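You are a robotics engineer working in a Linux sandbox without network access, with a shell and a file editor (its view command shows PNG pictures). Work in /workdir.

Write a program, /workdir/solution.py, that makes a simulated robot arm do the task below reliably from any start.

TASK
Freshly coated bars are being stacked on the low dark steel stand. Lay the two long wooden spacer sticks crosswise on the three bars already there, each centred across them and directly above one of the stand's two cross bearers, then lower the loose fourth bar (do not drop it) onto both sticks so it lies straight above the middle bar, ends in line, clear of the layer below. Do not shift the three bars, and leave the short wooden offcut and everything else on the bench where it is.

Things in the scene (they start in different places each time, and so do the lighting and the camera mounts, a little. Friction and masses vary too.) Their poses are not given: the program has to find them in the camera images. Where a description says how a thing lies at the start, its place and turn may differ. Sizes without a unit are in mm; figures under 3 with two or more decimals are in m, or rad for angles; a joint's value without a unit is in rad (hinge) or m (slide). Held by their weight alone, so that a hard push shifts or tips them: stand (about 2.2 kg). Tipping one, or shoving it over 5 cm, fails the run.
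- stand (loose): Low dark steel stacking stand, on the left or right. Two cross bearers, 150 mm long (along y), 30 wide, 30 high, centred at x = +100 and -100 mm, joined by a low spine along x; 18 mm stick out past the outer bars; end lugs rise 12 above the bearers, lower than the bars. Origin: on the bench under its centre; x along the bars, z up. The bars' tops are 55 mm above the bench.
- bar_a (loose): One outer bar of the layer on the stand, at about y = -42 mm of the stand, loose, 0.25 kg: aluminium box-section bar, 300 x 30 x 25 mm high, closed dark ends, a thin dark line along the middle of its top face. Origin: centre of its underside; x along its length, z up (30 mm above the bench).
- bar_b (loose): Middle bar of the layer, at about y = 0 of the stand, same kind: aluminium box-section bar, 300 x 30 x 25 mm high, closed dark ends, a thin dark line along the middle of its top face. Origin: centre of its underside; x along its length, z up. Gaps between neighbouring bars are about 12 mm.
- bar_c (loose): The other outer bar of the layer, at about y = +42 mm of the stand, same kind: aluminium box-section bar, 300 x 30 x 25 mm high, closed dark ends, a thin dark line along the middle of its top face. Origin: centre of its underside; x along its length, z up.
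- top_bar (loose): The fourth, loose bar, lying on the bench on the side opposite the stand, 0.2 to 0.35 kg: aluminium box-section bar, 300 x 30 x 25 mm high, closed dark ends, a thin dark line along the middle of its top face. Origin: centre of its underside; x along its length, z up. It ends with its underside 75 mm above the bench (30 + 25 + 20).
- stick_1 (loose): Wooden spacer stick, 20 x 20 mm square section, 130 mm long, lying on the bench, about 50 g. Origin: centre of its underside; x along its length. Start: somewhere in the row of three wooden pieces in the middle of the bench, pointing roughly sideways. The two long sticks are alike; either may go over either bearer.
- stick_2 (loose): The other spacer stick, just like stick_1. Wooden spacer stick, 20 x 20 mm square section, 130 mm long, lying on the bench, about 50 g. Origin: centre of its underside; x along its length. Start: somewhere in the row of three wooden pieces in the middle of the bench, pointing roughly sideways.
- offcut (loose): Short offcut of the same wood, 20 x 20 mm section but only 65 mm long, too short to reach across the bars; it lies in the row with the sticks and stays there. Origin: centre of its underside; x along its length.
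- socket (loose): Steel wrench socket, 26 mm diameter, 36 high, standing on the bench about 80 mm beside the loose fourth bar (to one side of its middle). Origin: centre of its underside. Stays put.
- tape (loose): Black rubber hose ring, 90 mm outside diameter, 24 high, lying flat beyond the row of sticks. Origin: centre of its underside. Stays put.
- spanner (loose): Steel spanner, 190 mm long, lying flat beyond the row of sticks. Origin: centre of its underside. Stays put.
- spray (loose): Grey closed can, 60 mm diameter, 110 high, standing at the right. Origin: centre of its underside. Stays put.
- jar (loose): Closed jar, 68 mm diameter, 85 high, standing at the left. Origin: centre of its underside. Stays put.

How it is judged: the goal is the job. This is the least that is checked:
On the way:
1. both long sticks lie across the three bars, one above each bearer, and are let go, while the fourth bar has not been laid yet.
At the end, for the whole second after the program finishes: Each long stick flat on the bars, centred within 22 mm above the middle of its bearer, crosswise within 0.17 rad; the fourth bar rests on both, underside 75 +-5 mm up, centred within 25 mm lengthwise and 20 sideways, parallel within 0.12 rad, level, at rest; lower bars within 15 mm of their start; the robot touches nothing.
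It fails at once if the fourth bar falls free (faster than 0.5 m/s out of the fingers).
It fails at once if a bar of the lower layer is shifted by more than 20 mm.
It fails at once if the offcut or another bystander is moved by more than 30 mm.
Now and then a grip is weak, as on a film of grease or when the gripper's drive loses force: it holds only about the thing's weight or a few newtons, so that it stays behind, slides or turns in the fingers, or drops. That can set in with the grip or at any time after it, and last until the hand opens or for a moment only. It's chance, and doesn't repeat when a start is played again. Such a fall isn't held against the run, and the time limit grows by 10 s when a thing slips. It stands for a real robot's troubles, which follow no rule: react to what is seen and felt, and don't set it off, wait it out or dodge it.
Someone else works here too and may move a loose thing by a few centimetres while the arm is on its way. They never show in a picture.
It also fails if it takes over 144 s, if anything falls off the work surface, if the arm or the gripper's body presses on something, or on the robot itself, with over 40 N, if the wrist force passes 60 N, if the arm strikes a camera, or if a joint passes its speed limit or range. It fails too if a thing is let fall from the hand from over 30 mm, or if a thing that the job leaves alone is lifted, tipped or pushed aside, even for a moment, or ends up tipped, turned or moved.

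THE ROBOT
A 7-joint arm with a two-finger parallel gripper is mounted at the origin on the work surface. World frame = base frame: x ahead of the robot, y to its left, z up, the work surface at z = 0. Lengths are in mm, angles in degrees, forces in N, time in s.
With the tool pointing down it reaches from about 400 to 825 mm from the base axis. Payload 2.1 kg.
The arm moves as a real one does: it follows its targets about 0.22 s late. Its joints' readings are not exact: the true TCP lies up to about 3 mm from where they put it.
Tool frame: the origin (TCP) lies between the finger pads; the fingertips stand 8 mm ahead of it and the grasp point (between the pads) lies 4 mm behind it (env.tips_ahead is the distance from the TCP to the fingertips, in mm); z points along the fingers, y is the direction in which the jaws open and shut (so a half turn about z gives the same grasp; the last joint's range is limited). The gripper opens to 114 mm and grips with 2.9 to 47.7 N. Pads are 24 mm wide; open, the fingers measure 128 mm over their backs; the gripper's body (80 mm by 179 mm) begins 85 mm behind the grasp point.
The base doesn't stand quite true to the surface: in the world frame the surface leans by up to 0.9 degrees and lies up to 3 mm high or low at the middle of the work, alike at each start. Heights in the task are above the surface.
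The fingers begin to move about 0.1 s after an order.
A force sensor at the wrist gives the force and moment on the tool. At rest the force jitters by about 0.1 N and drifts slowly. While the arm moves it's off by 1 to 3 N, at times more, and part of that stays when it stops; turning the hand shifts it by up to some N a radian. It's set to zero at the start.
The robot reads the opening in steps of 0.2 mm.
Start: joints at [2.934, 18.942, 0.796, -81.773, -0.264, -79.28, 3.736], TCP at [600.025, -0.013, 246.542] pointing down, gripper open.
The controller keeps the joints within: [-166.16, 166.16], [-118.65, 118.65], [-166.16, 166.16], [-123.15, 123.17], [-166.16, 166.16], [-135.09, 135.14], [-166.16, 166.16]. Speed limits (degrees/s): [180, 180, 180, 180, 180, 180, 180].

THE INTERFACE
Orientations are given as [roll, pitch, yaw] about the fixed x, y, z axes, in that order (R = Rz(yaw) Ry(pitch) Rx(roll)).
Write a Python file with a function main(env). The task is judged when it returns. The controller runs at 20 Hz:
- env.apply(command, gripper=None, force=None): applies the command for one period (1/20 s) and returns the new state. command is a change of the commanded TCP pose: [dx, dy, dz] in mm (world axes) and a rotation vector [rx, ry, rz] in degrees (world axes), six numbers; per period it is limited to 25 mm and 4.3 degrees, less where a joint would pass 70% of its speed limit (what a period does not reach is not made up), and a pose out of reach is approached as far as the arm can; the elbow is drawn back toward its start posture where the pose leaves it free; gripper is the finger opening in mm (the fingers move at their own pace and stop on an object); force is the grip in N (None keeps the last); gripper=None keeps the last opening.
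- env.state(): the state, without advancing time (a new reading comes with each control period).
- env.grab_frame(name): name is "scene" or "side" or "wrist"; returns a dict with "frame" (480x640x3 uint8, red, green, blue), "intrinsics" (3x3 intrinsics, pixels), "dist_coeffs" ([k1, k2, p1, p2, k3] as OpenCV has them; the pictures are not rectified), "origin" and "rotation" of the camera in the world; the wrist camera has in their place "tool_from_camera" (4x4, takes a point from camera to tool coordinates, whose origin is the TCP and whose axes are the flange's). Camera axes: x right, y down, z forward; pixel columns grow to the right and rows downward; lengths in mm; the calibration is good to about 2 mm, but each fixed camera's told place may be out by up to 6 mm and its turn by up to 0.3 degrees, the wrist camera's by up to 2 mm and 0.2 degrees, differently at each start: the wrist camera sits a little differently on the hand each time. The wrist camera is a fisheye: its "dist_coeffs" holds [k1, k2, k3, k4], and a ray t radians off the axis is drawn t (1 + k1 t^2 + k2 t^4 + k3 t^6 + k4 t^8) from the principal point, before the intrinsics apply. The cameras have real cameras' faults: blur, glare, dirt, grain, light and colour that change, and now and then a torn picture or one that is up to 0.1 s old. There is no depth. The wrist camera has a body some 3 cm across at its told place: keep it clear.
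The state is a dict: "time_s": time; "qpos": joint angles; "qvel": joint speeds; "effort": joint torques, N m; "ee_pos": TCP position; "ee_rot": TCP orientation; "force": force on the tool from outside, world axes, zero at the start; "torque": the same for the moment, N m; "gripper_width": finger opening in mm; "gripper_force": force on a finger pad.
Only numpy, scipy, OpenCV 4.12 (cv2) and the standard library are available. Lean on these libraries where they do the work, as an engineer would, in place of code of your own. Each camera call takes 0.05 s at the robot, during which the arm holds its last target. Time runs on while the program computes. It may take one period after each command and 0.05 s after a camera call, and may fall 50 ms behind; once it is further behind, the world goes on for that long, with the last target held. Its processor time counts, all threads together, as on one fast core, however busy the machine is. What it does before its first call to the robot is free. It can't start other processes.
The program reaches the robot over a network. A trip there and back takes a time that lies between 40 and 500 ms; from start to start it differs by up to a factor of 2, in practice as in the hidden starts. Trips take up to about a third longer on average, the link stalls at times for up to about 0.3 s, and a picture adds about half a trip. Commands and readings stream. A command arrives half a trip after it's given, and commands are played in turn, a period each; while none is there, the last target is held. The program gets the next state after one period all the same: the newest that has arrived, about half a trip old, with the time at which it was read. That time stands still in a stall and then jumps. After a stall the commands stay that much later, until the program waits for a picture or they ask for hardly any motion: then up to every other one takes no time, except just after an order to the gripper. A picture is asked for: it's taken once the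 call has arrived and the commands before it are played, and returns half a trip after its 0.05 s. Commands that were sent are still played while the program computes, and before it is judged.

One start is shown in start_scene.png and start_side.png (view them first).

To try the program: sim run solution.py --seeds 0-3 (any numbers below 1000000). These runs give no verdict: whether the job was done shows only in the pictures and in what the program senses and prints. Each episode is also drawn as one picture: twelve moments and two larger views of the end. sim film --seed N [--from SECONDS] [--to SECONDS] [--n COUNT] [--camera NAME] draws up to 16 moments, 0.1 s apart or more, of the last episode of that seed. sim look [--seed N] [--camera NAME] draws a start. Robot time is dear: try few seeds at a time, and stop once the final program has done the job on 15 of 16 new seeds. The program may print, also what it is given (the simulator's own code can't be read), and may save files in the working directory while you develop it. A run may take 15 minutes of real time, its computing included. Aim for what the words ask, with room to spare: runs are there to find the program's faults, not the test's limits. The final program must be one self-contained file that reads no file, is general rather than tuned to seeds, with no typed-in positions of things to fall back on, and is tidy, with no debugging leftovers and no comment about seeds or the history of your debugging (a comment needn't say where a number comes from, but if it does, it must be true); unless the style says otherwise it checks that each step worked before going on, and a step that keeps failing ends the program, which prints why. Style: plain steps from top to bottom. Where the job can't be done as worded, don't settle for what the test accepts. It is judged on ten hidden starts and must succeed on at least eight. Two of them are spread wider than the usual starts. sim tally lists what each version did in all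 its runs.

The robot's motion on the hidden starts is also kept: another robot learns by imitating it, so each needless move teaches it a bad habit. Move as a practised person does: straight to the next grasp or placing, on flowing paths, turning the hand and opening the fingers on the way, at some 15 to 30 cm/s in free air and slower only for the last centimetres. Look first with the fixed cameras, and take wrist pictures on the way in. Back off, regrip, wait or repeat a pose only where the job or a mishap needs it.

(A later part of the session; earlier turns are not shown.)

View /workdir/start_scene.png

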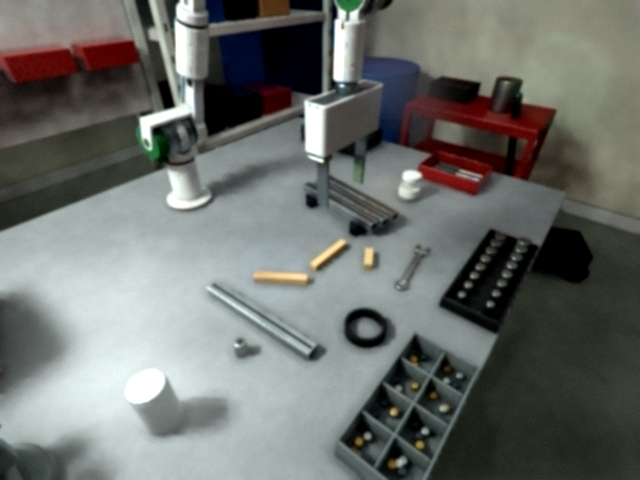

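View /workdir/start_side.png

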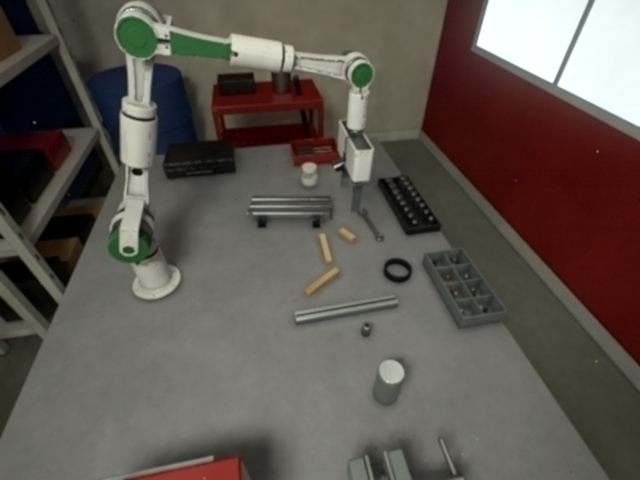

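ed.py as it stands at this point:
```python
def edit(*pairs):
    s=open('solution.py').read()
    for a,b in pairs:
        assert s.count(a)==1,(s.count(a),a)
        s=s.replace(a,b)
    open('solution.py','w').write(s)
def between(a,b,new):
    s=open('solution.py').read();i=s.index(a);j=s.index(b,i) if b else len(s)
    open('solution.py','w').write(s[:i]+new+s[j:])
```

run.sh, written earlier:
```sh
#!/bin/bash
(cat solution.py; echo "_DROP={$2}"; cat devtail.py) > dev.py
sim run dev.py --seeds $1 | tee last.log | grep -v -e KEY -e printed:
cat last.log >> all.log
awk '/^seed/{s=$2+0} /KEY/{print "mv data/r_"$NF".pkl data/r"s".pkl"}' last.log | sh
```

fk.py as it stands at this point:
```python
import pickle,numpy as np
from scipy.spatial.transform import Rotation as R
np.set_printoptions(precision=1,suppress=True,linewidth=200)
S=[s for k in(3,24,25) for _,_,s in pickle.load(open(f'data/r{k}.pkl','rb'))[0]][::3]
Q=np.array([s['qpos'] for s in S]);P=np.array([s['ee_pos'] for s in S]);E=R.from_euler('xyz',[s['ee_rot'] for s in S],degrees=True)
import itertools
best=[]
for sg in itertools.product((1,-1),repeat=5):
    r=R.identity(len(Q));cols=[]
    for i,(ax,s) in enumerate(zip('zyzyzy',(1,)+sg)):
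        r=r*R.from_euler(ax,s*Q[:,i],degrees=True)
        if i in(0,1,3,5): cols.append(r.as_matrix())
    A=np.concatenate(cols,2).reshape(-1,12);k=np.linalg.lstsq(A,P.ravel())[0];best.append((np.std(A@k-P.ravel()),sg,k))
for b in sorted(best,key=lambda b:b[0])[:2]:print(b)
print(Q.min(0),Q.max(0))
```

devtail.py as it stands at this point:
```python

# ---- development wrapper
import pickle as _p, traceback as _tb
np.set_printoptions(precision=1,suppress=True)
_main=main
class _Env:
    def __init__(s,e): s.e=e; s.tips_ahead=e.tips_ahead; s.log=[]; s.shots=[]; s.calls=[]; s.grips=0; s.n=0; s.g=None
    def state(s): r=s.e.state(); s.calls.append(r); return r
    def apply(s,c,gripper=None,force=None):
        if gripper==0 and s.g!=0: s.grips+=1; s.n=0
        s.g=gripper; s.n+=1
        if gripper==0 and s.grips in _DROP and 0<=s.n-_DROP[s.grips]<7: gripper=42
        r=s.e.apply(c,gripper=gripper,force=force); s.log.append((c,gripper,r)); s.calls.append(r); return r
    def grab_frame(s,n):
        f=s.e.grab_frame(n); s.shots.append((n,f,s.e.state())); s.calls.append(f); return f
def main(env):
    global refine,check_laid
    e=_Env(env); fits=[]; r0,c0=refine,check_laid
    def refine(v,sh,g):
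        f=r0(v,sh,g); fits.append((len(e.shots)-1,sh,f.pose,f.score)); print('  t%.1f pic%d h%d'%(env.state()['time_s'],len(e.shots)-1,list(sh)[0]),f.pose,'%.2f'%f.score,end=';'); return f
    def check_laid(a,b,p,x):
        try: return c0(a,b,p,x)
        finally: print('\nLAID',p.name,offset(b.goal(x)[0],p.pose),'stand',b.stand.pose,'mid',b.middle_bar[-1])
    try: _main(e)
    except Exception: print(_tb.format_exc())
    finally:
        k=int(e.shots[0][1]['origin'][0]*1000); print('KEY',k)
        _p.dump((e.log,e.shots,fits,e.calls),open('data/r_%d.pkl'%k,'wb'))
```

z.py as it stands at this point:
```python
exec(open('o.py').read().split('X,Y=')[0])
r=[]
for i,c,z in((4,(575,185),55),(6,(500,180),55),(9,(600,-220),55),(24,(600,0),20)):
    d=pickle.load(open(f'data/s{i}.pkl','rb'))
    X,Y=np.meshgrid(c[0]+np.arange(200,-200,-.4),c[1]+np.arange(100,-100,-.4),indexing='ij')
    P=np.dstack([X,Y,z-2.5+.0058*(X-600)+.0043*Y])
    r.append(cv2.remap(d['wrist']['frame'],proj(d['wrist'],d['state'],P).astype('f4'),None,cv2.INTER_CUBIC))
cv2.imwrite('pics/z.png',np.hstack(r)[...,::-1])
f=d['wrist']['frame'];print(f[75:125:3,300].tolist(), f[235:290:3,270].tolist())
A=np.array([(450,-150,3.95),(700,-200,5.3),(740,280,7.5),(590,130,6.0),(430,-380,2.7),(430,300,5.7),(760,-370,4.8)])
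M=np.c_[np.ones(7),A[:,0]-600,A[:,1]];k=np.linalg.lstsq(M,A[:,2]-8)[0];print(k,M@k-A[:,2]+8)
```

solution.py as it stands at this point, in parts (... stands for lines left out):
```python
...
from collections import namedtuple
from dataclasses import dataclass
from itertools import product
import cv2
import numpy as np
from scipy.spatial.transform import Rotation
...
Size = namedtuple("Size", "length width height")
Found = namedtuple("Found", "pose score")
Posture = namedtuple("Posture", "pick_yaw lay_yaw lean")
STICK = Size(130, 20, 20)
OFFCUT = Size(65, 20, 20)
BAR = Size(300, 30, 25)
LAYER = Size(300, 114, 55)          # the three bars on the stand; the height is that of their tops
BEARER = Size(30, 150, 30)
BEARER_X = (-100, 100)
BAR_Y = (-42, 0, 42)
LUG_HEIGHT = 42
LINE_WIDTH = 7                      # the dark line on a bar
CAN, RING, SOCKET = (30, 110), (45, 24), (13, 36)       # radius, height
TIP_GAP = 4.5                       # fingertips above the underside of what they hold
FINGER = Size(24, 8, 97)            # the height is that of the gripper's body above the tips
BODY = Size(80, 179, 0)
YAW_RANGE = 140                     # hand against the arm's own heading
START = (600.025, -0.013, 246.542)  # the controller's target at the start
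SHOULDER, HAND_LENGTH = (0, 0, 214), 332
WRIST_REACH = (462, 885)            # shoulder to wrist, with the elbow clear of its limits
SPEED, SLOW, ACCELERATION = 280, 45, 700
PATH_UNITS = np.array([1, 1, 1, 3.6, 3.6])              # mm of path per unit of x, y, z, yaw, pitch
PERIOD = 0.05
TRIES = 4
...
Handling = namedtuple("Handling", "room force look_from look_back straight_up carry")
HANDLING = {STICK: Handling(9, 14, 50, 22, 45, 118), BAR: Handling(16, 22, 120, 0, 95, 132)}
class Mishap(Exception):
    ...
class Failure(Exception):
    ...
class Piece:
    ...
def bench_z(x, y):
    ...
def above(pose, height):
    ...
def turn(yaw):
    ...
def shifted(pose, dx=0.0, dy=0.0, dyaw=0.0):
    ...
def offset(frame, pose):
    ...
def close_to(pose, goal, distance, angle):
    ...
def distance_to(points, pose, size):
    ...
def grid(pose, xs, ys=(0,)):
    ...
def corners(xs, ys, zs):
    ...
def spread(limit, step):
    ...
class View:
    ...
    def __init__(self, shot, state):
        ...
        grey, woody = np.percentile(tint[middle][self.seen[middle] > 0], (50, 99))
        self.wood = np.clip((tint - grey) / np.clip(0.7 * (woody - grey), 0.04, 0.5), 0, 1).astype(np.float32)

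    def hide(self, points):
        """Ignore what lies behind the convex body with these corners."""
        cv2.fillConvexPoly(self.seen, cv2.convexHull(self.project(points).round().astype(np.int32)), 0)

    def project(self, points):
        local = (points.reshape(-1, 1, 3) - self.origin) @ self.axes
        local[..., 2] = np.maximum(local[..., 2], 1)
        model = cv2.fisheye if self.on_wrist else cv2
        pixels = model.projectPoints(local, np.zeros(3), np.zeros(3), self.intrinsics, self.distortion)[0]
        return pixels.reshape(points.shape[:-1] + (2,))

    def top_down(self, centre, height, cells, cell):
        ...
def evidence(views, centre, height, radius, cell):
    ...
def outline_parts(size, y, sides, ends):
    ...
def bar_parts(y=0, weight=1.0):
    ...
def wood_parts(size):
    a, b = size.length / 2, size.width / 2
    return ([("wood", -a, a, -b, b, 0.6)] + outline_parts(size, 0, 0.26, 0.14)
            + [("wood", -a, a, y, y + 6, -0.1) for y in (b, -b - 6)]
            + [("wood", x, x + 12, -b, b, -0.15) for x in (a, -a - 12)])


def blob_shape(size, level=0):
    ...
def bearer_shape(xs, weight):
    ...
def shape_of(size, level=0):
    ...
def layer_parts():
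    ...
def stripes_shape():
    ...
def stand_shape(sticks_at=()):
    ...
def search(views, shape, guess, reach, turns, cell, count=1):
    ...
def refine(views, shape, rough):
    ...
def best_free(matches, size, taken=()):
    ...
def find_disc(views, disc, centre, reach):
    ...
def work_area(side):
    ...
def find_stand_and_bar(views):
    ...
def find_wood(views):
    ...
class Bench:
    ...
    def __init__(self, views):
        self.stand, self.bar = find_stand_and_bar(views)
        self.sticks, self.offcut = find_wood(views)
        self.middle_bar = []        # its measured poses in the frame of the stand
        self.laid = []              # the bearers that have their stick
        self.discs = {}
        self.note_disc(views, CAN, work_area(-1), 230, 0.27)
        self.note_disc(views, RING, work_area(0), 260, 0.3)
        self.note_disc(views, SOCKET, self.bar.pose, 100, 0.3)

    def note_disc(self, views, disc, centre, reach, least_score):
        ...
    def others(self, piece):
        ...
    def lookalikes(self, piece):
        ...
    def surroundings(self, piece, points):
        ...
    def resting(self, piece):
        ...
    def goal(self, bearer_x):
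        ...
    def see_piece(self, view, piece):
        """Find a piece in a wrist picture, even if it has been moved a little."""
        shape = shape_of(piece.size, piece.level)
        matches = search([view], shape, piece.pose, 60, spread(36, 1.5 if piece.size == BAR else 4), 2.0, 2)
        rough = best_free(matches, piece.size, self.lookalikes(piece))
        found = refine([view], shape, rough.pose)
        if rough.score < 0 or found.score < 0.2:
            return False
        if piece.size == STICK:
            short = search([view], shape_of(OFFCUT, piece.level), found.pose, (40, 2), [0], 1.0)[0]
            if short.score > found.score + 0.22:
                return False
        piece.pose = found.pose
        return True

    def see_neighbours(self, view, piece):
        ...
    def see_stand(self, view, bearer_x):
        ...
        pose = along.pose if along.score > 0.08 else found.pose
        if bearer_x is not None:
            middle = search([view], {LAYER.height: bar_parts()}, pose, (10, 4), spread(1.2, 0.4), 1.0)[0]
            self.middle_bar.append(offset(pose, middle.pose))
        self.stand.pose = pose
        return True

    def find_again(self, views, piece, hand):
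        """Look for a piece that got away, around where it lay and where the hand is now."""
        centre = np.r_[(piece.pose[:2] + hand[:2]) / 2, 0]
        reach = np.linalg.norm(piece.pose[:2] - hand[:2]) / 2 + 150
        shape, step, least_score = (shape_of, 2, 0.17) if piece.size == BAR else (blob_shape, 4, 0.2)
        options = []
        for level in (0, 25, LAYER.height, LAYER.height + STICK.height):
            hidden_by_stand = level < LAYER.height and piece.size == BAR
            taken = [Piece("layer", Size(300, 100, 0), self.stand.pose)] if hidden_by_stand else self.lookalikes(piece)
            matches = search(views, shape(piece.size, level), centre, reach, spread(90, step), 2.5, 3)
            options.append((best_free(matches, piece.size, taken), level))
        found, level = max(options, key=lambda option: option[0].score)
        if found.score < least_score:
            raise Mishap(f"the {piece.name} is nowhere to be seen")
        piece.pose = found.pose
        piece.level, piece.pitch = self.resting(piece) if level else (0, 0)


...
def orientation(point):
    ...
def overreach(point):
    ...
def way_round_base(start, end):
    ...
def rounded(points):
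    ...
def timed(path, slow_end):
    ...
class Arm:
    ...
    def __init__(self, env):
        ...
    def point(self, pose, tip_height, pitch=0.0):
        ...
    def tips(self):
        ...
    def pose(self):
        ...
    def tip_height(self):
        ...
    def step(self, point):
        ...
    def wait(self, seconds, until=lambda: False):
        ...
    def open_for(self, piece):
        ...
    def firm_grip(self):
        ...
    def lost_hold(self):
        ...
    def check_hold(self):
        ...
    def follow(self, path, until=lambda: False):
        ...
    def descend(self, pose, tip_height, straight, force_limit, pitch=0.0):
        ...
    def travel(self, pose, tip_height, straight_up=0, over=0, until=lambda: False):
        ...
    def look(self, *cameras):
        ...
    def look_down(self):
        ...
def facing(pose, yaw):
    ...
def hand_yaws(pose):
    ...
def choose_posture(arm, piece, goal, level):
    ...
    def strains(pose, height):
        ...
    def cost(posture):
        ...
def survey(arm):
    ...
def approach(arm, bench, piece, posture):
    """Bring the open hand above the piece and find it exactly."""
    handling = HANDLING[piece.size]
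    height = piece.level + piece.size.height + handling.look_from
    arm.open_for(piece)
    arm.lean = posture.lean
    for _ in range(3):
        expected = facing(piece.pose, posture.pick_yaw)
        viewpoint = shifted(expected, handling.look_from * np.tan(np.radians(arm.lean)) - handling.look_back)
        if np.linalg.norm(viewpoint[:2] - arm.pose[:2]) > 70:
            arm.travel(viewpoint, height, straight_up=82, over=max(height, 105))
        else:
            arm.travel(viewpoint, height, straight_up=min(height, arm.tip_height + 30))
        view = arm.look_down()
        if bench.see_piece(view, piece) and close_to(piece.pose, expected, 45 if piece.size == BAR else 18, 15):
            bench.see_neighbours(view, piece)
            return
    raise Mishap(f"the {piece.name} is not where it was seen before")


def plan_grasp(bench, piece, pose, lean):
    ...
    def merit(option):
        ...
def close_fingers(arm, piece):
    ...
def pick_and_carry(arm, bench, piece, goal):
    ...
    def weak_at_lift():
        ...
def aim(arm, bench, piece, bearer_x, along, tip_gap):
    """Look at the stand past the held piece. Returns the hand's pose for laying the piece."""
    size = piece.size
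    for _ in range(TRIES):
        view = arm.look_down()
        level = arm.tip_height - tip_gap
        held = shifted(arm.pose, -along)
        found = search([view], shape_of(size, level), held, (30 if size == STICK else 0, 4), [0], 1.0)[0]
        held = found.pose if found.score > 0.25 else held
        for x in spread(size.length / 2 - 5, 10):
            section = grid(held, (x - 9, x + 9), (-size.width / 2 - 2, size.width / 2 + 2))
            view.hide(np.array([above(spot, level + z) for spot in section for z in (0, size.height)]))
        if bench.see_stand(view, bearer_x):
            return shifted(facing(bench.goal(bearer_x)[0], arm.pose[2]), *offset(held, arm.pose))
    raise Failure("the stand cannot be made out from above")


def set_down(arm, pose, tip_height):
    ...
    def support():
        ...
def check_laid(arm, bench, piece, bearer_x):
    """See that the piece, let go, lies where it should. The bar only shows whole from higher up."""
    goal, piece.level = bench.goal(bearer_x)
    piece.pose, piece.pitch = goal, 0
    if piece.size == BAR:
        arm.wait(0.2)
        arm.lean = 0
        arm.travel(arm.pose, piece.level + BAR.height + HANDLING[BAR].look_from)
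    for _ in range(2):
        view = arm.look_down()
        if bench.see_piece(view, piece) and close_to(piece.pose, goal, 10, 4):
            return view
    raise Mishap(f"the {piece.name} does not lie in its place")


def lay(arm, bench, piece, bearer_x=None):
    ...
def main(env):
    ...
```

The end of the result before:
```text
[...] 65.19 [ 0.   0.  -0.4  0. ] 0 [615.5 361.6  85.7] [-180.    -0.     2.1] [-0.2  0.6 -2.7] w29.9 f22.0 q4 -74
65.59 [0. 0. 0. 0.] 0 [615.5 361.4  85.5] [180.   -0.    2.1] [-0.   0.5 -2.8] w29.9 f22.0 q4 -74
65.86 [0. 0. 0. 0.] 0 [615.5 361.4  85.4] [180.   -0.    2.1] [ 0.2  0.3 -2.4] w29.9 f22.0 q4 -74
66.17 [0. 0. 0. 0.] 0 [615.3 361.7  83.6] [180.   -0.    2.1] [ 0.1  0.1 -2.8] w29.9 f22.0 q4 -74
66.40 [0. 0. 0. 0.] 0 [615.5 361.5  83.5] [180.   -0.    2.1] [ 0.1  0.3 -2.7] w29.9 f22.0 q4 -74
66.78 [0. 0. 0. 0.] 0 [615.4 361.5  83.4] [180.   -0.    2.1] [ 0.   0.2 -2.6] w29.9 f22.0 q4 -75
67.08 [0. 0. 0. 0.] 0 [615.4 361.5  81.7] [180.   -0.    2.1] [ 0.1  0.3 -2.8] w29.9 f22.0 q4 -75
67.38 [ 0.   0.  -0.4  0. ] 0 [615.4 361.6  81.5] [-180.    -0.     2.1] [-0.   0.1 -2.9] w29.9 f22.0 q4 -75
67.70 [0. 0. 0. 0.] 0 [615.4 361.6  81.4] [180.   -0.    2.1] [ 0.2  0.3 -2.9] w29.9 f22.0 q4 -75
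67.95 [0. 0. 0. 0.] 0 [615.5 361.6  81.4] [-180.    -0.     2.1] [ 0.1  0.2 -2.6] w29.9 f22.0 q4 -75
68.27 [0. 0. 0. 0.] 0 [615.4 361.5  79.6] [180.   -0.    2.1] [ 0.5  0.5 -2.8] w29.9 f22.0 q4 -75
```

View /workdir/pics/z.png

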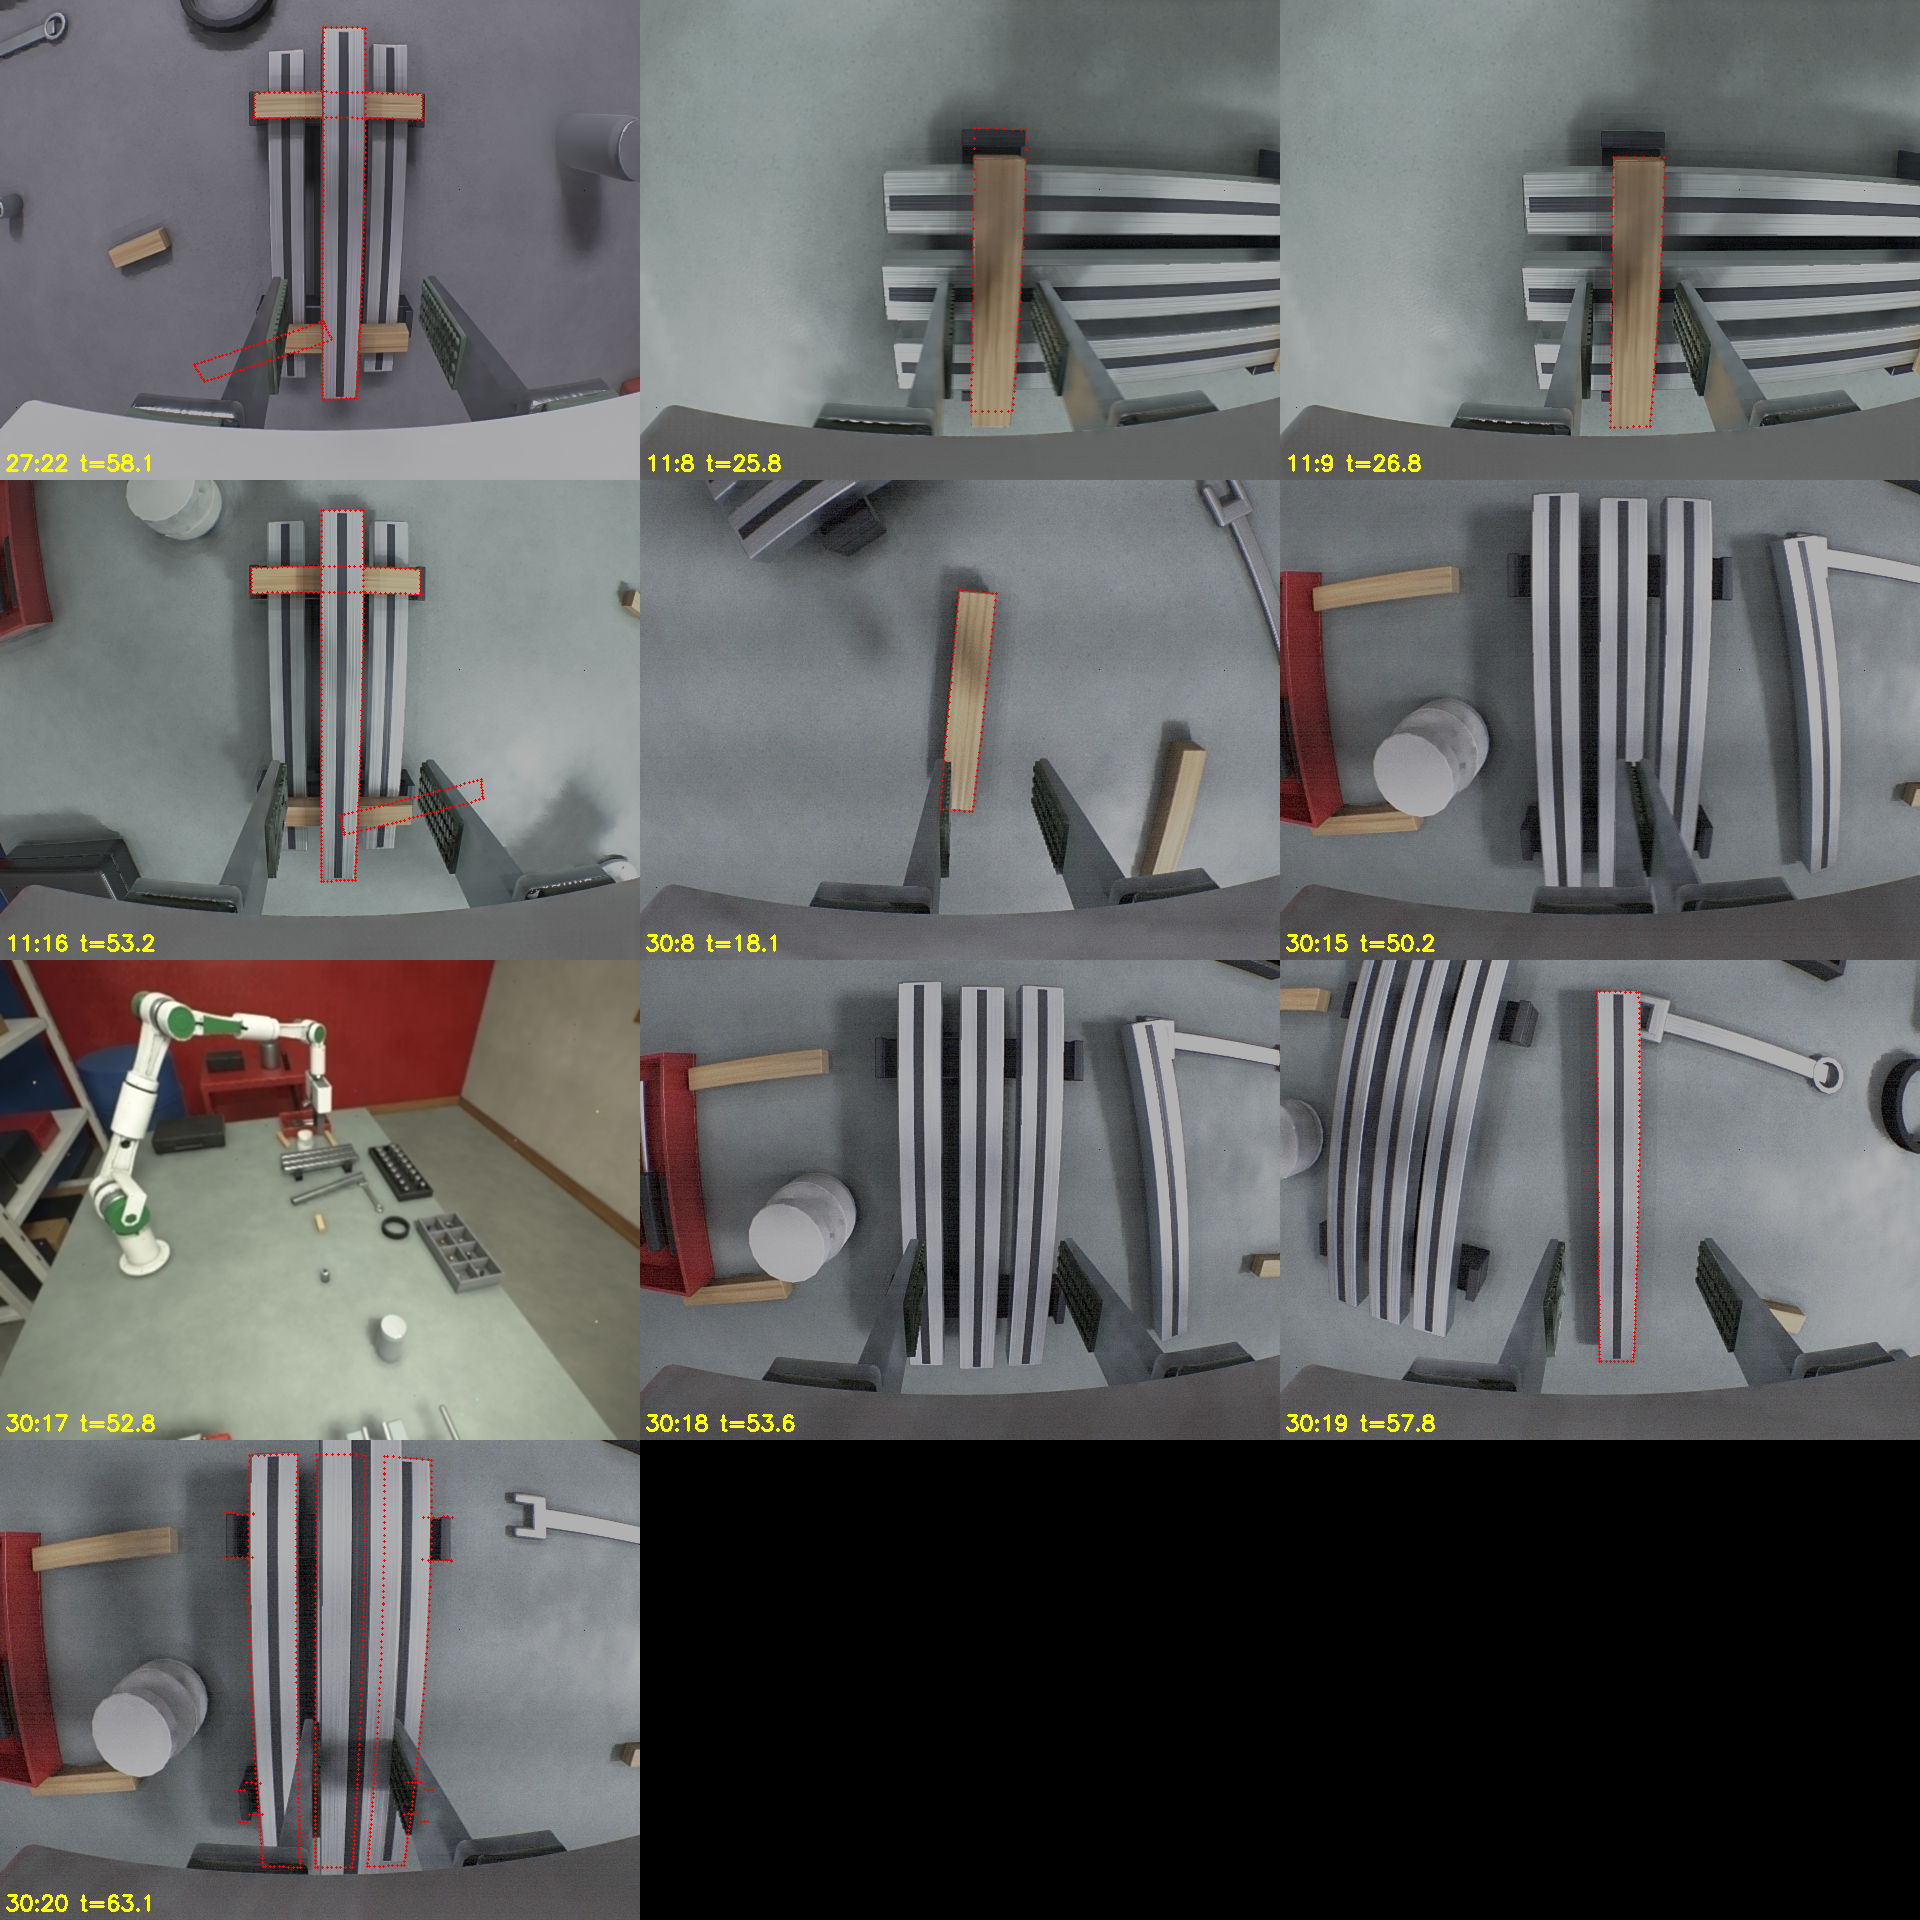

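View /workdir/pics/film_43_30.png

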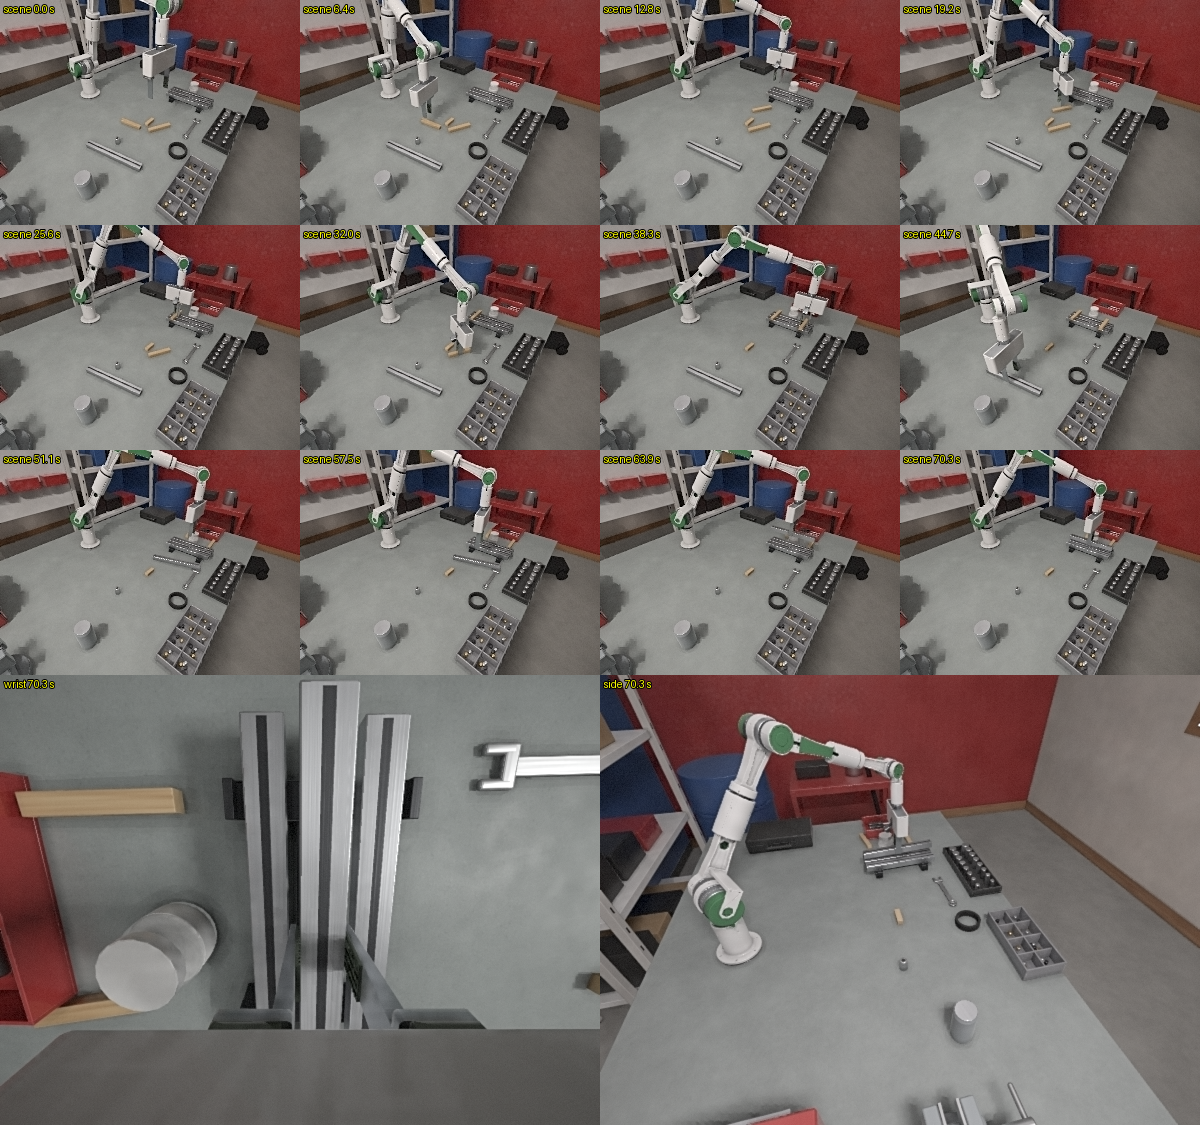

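```bash
cd /workdir; python3 - <<'E'
from ed import *
edit(('''            + [("wood", x, x + 12, -b, b, -0.15) for x in (a, -a - 12)])''',
'''            + [("wood", x, x + 8, -b, b, -0.15) for x in (a, -a - 8)]
            + [("wood", x, x + 8, -b, b, 0.1) for x in (a - 8, -a)])'''),
('[("wood", -a, a, -b, b, 0.6)]','[("wood", -a, a, -b, b, 0.45)]'),
('''    def project(self, points):''','''    def hide_piece(self, size, pose, level):
        for x in spread(size.length / 2 - 5, 10):
            section = grid(pose, (x - 9, x + 9), (-size.width / 2 - 2, size.width / 2 + 2))
            self.hide(np.array([above(spot, level + z) for spot in section for z in (0, size.height)]))

    def project(self, points):'''),
('''        for x in spread(size.length / 2 - 5, 10):
            section = grid(held, (x - 9, x + 9), (-size.width / 2 - 2, size.width / 2 + 2))
            view.hide(np.array([above(spot, level + z) for spot in section for z in (0, size.height)]))
''','''        view.hide_piece(size, held, level)
'''),
("        self.laid = []              # the bearers that have their stick\n","        self.bar_home = self.bar.pose\n        self.laid = {}              # the stick that lies above each bearer\n"),
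('''    def find_again(''','''    def stray_sticks(self, views):
        """The bearers whose stick has been laid but is not seen there now."""
        for view in views:
            view.hide_piece(BAR, self.bar.pose, self.bar.level)
        strays = []
        for bearer_x in self.laid:
            goal, level = self.goal(bearer_x)
            found = search(views, blob_shape(STICK, level), goal, 24, spread(16, 2), 2.0)[0]
            if found.score < 0.17 or not close_to(found.pose, goal, 16, 9):
                strays.append(bearer_x)
        return strays

    def find_again('''),
("/ 2 + 150\n","/ 2 + 230\n"),
("over=max(height, 105)","over=max(height, CAN[1] + 6)"),
("            bench.see_neighbours(view, piece)\n            return\n","            bench.see_neighbours(view, piece)\n            return view\n"),
('above the piece and find it exactly."""','above the piece and find it exactly. Returns the picture."""'),
)
between("def lay(",None,'''def put_bar_back(arm, bench):
    posture = choose_posture(arm, bench.bar, bench.bar_home, 0)
    approach(arm, bench, bench.bar, posture)
    _, tip_gap = pick_and_carry(arm, bench, bench.bar, facing(bench.bar_home, posture.lay_yaw))
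    set_down(arm, arm.pose, tip_gap)
    bench.bar.pose, bench.bar.level, bench.bar.pitch = bench.bar_home, 0, 0
    back_off(arm, bench.bar)


def back_off(arm, piece):
    """Open the hand and raise it to where the cameras can see past it."""
    arm.open_for(piece)
    arm.wait(0.3)
    arm.travel(arm.pose, max(arm.tip_height, 160), straight_up=120)


def recover(arm, bench, piece):
    """Find a piece after a mishap. If the bar has knocked a stick away, lay that stick again first."""
    views = arm.look("scene", "side", "wrist")
    bench.find_again(views, piece, arm.pose)
    if piece is bench.bar:
        strays = {bearer_x: bench.laid.pop(bearer_x) for bearer_x in bench.stray_sticks(views)}
        try:
            if strays and piece.level > 20:
                put_bar_back(arm, bench)
        except Mishap as mishap:
            raise Failure(f"the fallen bar could not be taken off the stand: {mishap}") from mishap
        for bearer_x, stick in strays.items():
            print(f"At {arm.state['time_s']:.1f} s: a stick has been knocked off its place.")
            lay(arm, bench, stick, bearer_x, lost=True)
            bench.laid[bearer_x] = stick


def lay(arm, bench, piece, bearer_x=None, lost=False):
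    """Lay a stick above a bearer, or the bar on the sticks, and return a picture of the result."""
    for _ in range(TRIES):
        try:
            if lost:
                recover(arm, bench, piece)
            goal, level = bench.goal(bearer_x)
            posture = choose_posture(arm, piece, goal, level)
            view = approach(arm, bench, piece, posture)
            if piece.level == level and close_to(piece.pose, goal, 7, 3):
                return view         # it has slipped into its place
            along, tip_gap = pick_and_carry(arm, bench, piece, facing(goal, posture.lay_yaw))
            hand = aim(arm, bench, piece, bearer_x, along, tip_gap)
            set_down(arm, hand, level + tip_gap)
            return check_laid(arm, bench, piece, bearer_x)
        except Mishap as mishap:
            print(f"At {arm.state['time_s']:.1f} s: {mishap}.")
            back_off(arm, piece)
            lost = True
    raise Failure(f"the {piece.name} could not be laid in {TRIES} tries")


def main(env):
    arm = Arm(env)
    try:
        # 1. Find everything from the start pose.
        bench = survey(arm)

        # 2. Lay each stick above the bearer at its own end of the stand, the farther stick first.
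        stand = bench.stand.pose
        jobs = zip(sorted(bench.sticks, key=lambda stick: offset(stand, stick.pose)[0]), BEARER_X)
        for stick, bearer_x in sorted(jobs, key=lambda job: -abs(offset(stand, job[0].pose)[1])):
            lay(arm, bench, stick, bearer_x)
            bench.laid[bearer_x] = stick

        # 3. Lay the fourth bar on the sticks.
        view = lay(arm, bench, bench.bar)

        # 4. See that the sticks have stayed where they were laid.
        if bench.stray_sticks([view]):
            raise Failure("the bar is laid, but a stick is no longer seen above its bearer")
        print("Both sticks and the fourth bar are laid.")
    except Failure as failure:
        print(f"Stopped: {failure}.")
''')
E
cat > t3.py <<'E'
from solution import *
import pickle
np.set_printoptions(precision=1,suppress=True)
for k in (11,19,20,24,25,27,29,30):
    log,shots,fits,_=pickle.load(open(f'data/r{k}.pkl','rb'))
    st=[f for f in fits if 55 in f[1]][-1][2]
    print(k,end=' ')
    for j,sh,p,sc in fits:
        h=list(sh)[0]
        if h in(20,75) and j<len(shots)-1:
            v=View(*shots[j][1:]);S=shape_of(STICK,h-20);f=refine([v],S,search([v],S,shifted(p,3,3,2),60,spread(36,4),2.)[0].pose)
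            o=search([v],shape_of(OFFCUT,h-20),f.pose,(40,2),[0],1.)[0]
            print(offset(p,f.pose)[:2],'%.2f/%.2f'%(f.score,o.score),end=' ')
    print()
    sets=[[len(shots)-1]]+{11:[[11,12,13]],24:[[16,17,18]],30:[[16,17,18]]}.get(k,[])
    for I in sets:
        V=[View(*shots[j][1:]) for j in I]
        if len(I)==1: V[0].hide_piece(BAR,st,75)
        for x in BEARER_X:
            g=shifted(st,x,0,90);f=search(V,blob_shape(STICK,55),g,24,spread(16,2),2.)[0];print('   ',I,offset(g,f.pose),round(f.score,2),end='')
        print()
E
python3 t3.py
python3 - <<'E'
s=open('/workdir/devtail.py').read()
s=s.replace("; print('  t%.1f pic%d h%d'%(env.state()['time_s'],len(e.shots)-1,list(sh)[0]),f.pose,'%.2f'%f.score,end=';')","; print('p%d/h%d %.2f'%(len(e.shots)-1,list(sh)[0],f.score),end='; ')").replace("'\\nLAID'","'LAID'")
s=s.replace("        k=int(","        W=[(r['time_s'],r['gripper_force']) for c,g,r in e.log if g==0 and 0.5<r['gripper_force']<(12.5 if r['gripper_width']<23 else 20)]\n        if len(W)>3: print('WEAK',np.round(W[::max(1,len(W)//6)],1).tolist())\n        k=int(")
open('/workdir/devtail.py','w').write(s)
E
```

```text
11 [-0.1  0.1] 0.71/0.55 [-0.1  0.1] 0.51/0.54 [ 0.1 -0.1] 0.69/0.56 [-10.1   0.4] 0.49/0.50 [ 0.1 -0.1] 0.49/0.51 
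    [16] [-20.  -2.   0.] 0.32    [16] [2. 0. 0.] 0.56
    [11, 12, 13] [ -4.6  -3.2 -10. ] 0.41    [11, 12, 13] [2. 0. 0.] 0.5
19 [ 0.1 -0.1] 0.70/0.55 [ 0.1 -0.1] 0.46/0.50 [ 0.1 -0.1] 0.74/0.57 [ 0.1 -0.1] 0.46/0.51 
    [11] [-3.9  4.1 -2. ] 0.33    [11] [-2.  0.  0.] 0.54
20 [-0.1  0.1] 0.73/0.56 [ 0.1 -0.1] 0.48/0.49 [-0.9  0.9] 0.50/0.55 [-0.1  0.1] 0.69/0.54 [ 0.1 -0.1] 0.49/0.51 
    [12] [-20.   0.   0.] 0.32    [12] [-4.  4.  0.] 0.55
24 [-0.1  0.1] 0.35/0.38 [-0.1  0.1] 0.36/0.45 [-0.1  0.1] 0.36/0.45 [0.9 0.1] 0.43/0.52 [ 0.1 -0.1] 0.37/0.52 [ 0.1 -0.1] 0.52/0.58 [ 0.1 -0.1] 0.36/0.50 
    [22] [ 15.9 -11.6 -12. ] 0.22    [22] [-2.  0.  0.] 0.31
    [16, 17, 18] [-0.  6.  0.] 0.56    [16, 17, 18] [-0.1  2.   4. ] 0.56
25 [ 0.1 -0.1] 0.75/0.56 [5.1 0.1] 0.52/0.55 [ 0.9 -0.9] 0.71/0.54 [-0.1  0.1] 0.47/0.54 
    [11] [2. 0. 0.] 0.55    [11] [-0. -2.  0.] 0.31
27 [-0.9  0.9] 0.73/0.57 [-0.1  0.1] 0.74/0.58 [ 0.1 -0.1] 0.49/0.55 [ 0.1 -0.1] 0.57/0.51 [-0.1  0.1] 0.74/0.56 [-0.1  0.1] 0.74/0.57 [ 0.1 -0.1] 0.48/0.53 
    [22] [-1.9  2.1 -2. ] 0.32    [22] [0. 0. 0.] 0.55
29 [-0.1 -0.9] 0.71/0.56 [ 1.9 -0.9] 0.46/0.49 [-0.1  0.1] 0.74/0.57 [-4.1  0.2] 0.50/0.54 
    [11] [-4.  4.  0.] 0.32    [11] [-2.  2.  0.] 0.54
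30 [ 0.1 -0.1] 0.72/0.56 [ 0.1 -0.1] 0.59/0.56 [ 0.1 -0.1] 0.45/0.48 [ 0.1 -0.1] 0.67/0.54 [-0.1  0.1] 0.46/0.49 
    [20] [-12.6 -28.6  16. ] 0.11    [20] [-3.8  6.1 -2. ] -0.03
    [16, 17, 18] [ 29.7  16.5 -16. ] -0.03    [16, 17, 18] [ 26.4   4.9 -16. ] -0.06
```

```bash
cd /workdir; python3 - <<'E'
from ed import *
edit(('''            found = search(views, blob_shape(STICK, level), goal, 24, spread(16, 2), 2.0)[0]
            if found.score < 0.17 or not close_to(found.pose, goal, 16, 9):
''','''            there, nearby = (search(views, blob_shape(STICK, level), goal, reach, spread(swing, 2), 2.0)[0].score
                             for reach, swing in ((10, 6), (34, 22)))
            if there < max(0.14, nearby - 0.08):
'''),("found.score + 0.22","found.score + 0.25"),
("        arm.lean = 0\n","        arm.lean, arm.opening = 0, 90       # wide enough to see both sticks between the fingers\n"))
E
./run.sh 100-107
cat > fin.py <<'E'
import pickle,sys,cv2,numpy as np,glob,os
T=[]
for k in range(int(sys.argv[1]),int(sys.argv[2])+1):
    im=pickle.load(open(f'data/r{k}.pkl','rb'))[1][-1][1]['frame'][:440,120:560,::-1].copy();cv2.putText(im,str(k),(5,25),0,.8,(0,255,255),2);T.append(im)
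T+=[T[0]*0]*(-len(T)%4)
cv2.imwrite('pics/z.png',np.vstack([np.hstack(T[i:i+4]) for i in range(0,len(T),4)]))
E
python3 fin.py 100 107
```

View /workdir/pics/z.png

```text
seed 100: ran (40.6 s, 1.44 s of it while the program computed)
  peaks (forces smoothed over 0.04 s; joint_speed as a share of its limit): {'wrist_N': 8.77, 'joint_speed': 0.33}
    p3/h20 0.75; p4/h55 0.42; p5/h75 0.50; LAID stick [-0. -1.  0.] stand [588.8 327.3 -10.4] mid [ 2.  -1.   0.4]
    p6/h20 0.74; p7/h55 0.47; p7/h55 0.47; p8/h75 0.48; LAID stick [1. 0. 0.] stand [588.6 326.3 -10.4] mid [0. 0. 0.]
    p9/h25 0.61; p10/h55 0.24; p10/h55 0.24; p11/h100 0.59; LAID bar [0. 0. 0.] stand [587.1 329.6 -10. ] mid [0. 0. 0.]
    Both sticks and the fourth bar are laid.
seed 101: ran (38.61 s, 1.46 s of it while the program computed)
  peaks (forces smoothed over 0.04 s; joint_speed as a share of its limit): {'wrist_N': 11.48, 'joint_speed': 0.31}
    p3/h20 0.75; p4/h55 0.44; p5/h75 0.48; LAID stick [-1. -2.  0.] stand [ 550.3 -113.2    2.5] mid [-6. -0.  0.]
    p6/h20 0.75; p7/h55 0.49; p7/h55 0.49; p8/h75 0.48; LAID stick [0. 0. 0.] stand [ 550.2 -112.2    2.5] mid [-4.  1.  0.]
    p9/h25 0.64; p10/h55 0.22; p10/h55 0.22; p11/h100 0.60; LAID bar [ 0.  -1.   0.4] stand [ 548.4 -116.3    2.5] mid [-4.  1.  0.]
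    Both sticks and the fourth bar are laid.
seed 102: ran (37.18 s, 1.42 s of it while the program computed)
  peaks (forces smoothed over 0.04 s; joint_speed as a share of its limit): {'wrist_N': 9.98, 'joint_speed': 0.37}; upsets: ['stick_1 was moved 26 mm at 3.2 s']
    p3/h20 0.68; p4/h55 0.36; p5/h75 0.53; LAID stick [-1.   0.   0.4] stand [523.1 189.7  -4. ] mid [-1.  1.  0.]
    p6/h20 0.73; p7/h55 0.41; p7/h55 0.41; p8/h75 0.53; LAID stick [-0.   1.   0.4] stand [523.  188.7  -4. ] mid [2. 1. 0.]
    p9/h25 0.50; p10/h55 0.21; p10/h55 0.21; p11/h100 0.62; LAID bar [-1.  0.  0.] stand [524.1 189.7  -4.4] mid [2. 1. 0.]
    Both sticks and the fourth bar are laid.
seed 103: ran (42.93 s, 1.43 s of it while the program computed)
  peaks (forces smoothed over 0.04 s; joint_speed as a share of its limit): {'wrist_N': 9.49, 'joint_speed': 0.29}; upsets: ['stick_1 was moved 18 mm at 3.0 s']
    p3/h20 0.72; p4/h55 0.35; p5/h75 0.49; LAID stick [-3. -1.  0.] stand [ 573.6 -371.2    8.5] mid [ 4. -1.  0.]
    p6/h20 0.73; At 18.1 s: the grip on the stick is weak.
    p7/h55 0.44; p7/h55 0.44; p8/h75 0.49; LAID stick [-1.  -0.  -0.4] stand [ 572.6 -371.4    8.5] mid [ 5. -1.  0.]
    p9/h25 0.61; p10/h55 0.23; p10/h55 0.23; p11/h100 0.64; LAID bar [ 1. -1.  0.] stand [ 572.9 -373.3    8.5] mid [ 5. -1.  0.]
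    Both sticks and the fourth bar are laid.
    WEAK [[17.9, 6.6], [18.1, 6.0], [18.2, 6.0], [18.2, 6.0], [18.5, 6.0], [18.6, 6.0], [32.6, 1.3]]
seed 104: ran (39.51 s, 1.55 s of it while the program computed)
  peaks (forces smoothed over 0.04 s; joint_speed as a share of its limit): {'wrist_N': 6.13, 'joint_speed': 0.28}
    p3/h20 0.73; p4/h55 0.39; p5/h75 0.47; LAID stick [0. 0. 0.] stand [594.  357.4  -8.5] mid [ 2. -1.  0.]
    p6/h20 0.74; p7/h55 0.34; p7/h55 0.34; p8/h75 0.47; LAID stick [-1.  0.  0.] stand [594.3 359.4  -8.5] mid [ 3. -0.  0.]
    p9/h25 0.63; p10/h55 0.20; p10/h55 0.21; p11/h100 0.66; LAID bar [-3.   2.   0.4] stand [593.5 360.6  -8.5] mid [ 3. -0.  0.]
    Both sticks and the fourth bar are laid.
seed 105: ran (41.98 s, 1.51 s of it while the program computed)
  peaks (forces smoothed over 0.04 s; joint_speed as a share of its limit): {'wrist_N': 8.49, 'joint_speed': 0.4}; upsets: ['stick_1 was moved 29 mm at 4.5 s']
    p3/h20 0.75; p4/h55 0.53; p5/h75 0.49; LAID stick [-1. -0.  0.] stand [605.  235.5   0.6] mid [ 0. -1.  0.]
    p6/h20 0.48; p7/h20 0.75; p8/h55 0.40; p8/h55 0.41; p9/h75 0.44; LAID stick [-1.  -0.   0.8] stand [606.  233.5   0.6] mid [-2. -0.  0.]
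    p10/h25 0.61; p11/h55 0.25; p11/h55 0.25; p12/h100 0.60; LAID bar [ 2. -1.  0.] stand [609.  233.5   0.6] mid [-2. -0.  0.]
    Both sticks and the fourth bar are laid.
seed 106: ran (38.9 s, 1.49 s of it while the program computed)
  peaks (forces smoothed over 0.04 s; joint_speed as a share of its limit): {'wrist_N': 14.02, 'joint_speed': 0.44}
    p3/h20 0.72; p4/h55 0.46; p5/h75 0.50; LAID stick [-1.   1.  -0.4] stand [ 479.  -275.1   -0.6] mid [-2.  -0.   0.4]
    p6/h20 0.75; p7/h55 0.47; p7/h55 0.47; p8/h75 0.48; LAID stick [-1. -1.  0.] stand [ 480.  -275.1   -0.6] mid [-2.  0.  0.]
    p9/h25 0.63; p10/h55 0.24; p10/h55 0.24; p11/h100 0.66; LAID bar [1. 0. 0.] stand [ 480.  -275.1   -0.6] mid [-2.  0.  0.]
    Both sticks and the fourth bar are laid.
seed 107: ran (61.6 s, 1.86 s of it while the program computed)
  peaks (forces smoothed over 0.04 s; joint_speed as a share of its limit): {'wrist_N': 14.0, 'joint_speed': 0.42}
    p3/h20 0.69; At 7.2 s: the grip on the stick is weak.
    p4/h55 0.34; p5/h75 0.49; LAID stick [0. 0. 0.] stand [503.2 232.6   5.6] mid [-5.   1.   0.4]
    p6/h20 0.16; p7/h20 0.21; p8/h20 0.38; At 20.6 s: the stick is not where it was seen before.
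    p12/h38 0.27; At 28.5 s: the fingers closed to 1 mm, which is not the stick.
    p16/h20 0.72; At 38.1 s: the grip on the stick is weak.
    p17/h55 0.34; p17/h55 0.34; p18/h75 0.41; LAID stick [1. 1. 0.] stand [503.  234.6   6. ] mid [-4.  1.  0.]
    p19/h25 0.63; p20/h55 0.24; p20/h55 0.24; p21/h100 0.64; LAID bar [ 3. -0.  0.] stand [504.1 233.7   6. ] mid [-4.  1.  0.]
    Both sticks and the fourth bar are laid.
    WEAK [[7.1, 2.5], [7.2, 1.1], [7.5, 1.1], [7.7, 1.1], [38.0, 4.8], [38.1, 4.1], [38.4, 4.1]]
seed 100 drawn, picture: /workdir/pics/film_51_100.png
seed 101 drawn, picture: /workdir/pics/film_51_101.png
seed 102 drawn, picture: /workdir/pics/film_51_102.png
seed 103 drawn, picture: /workdir/pics/film_51_103.png
seed 104 drawn, picture: /workdir/pics/film_51_104.png
seed 105 drawn, picture: /workdir/pics/film_51_105.png
seed 106 drawn, picture: /workdir/pics/film_51_106.png
seed 107 drawn, picture: /workdir/pics/film_51_107.png
8 run
```

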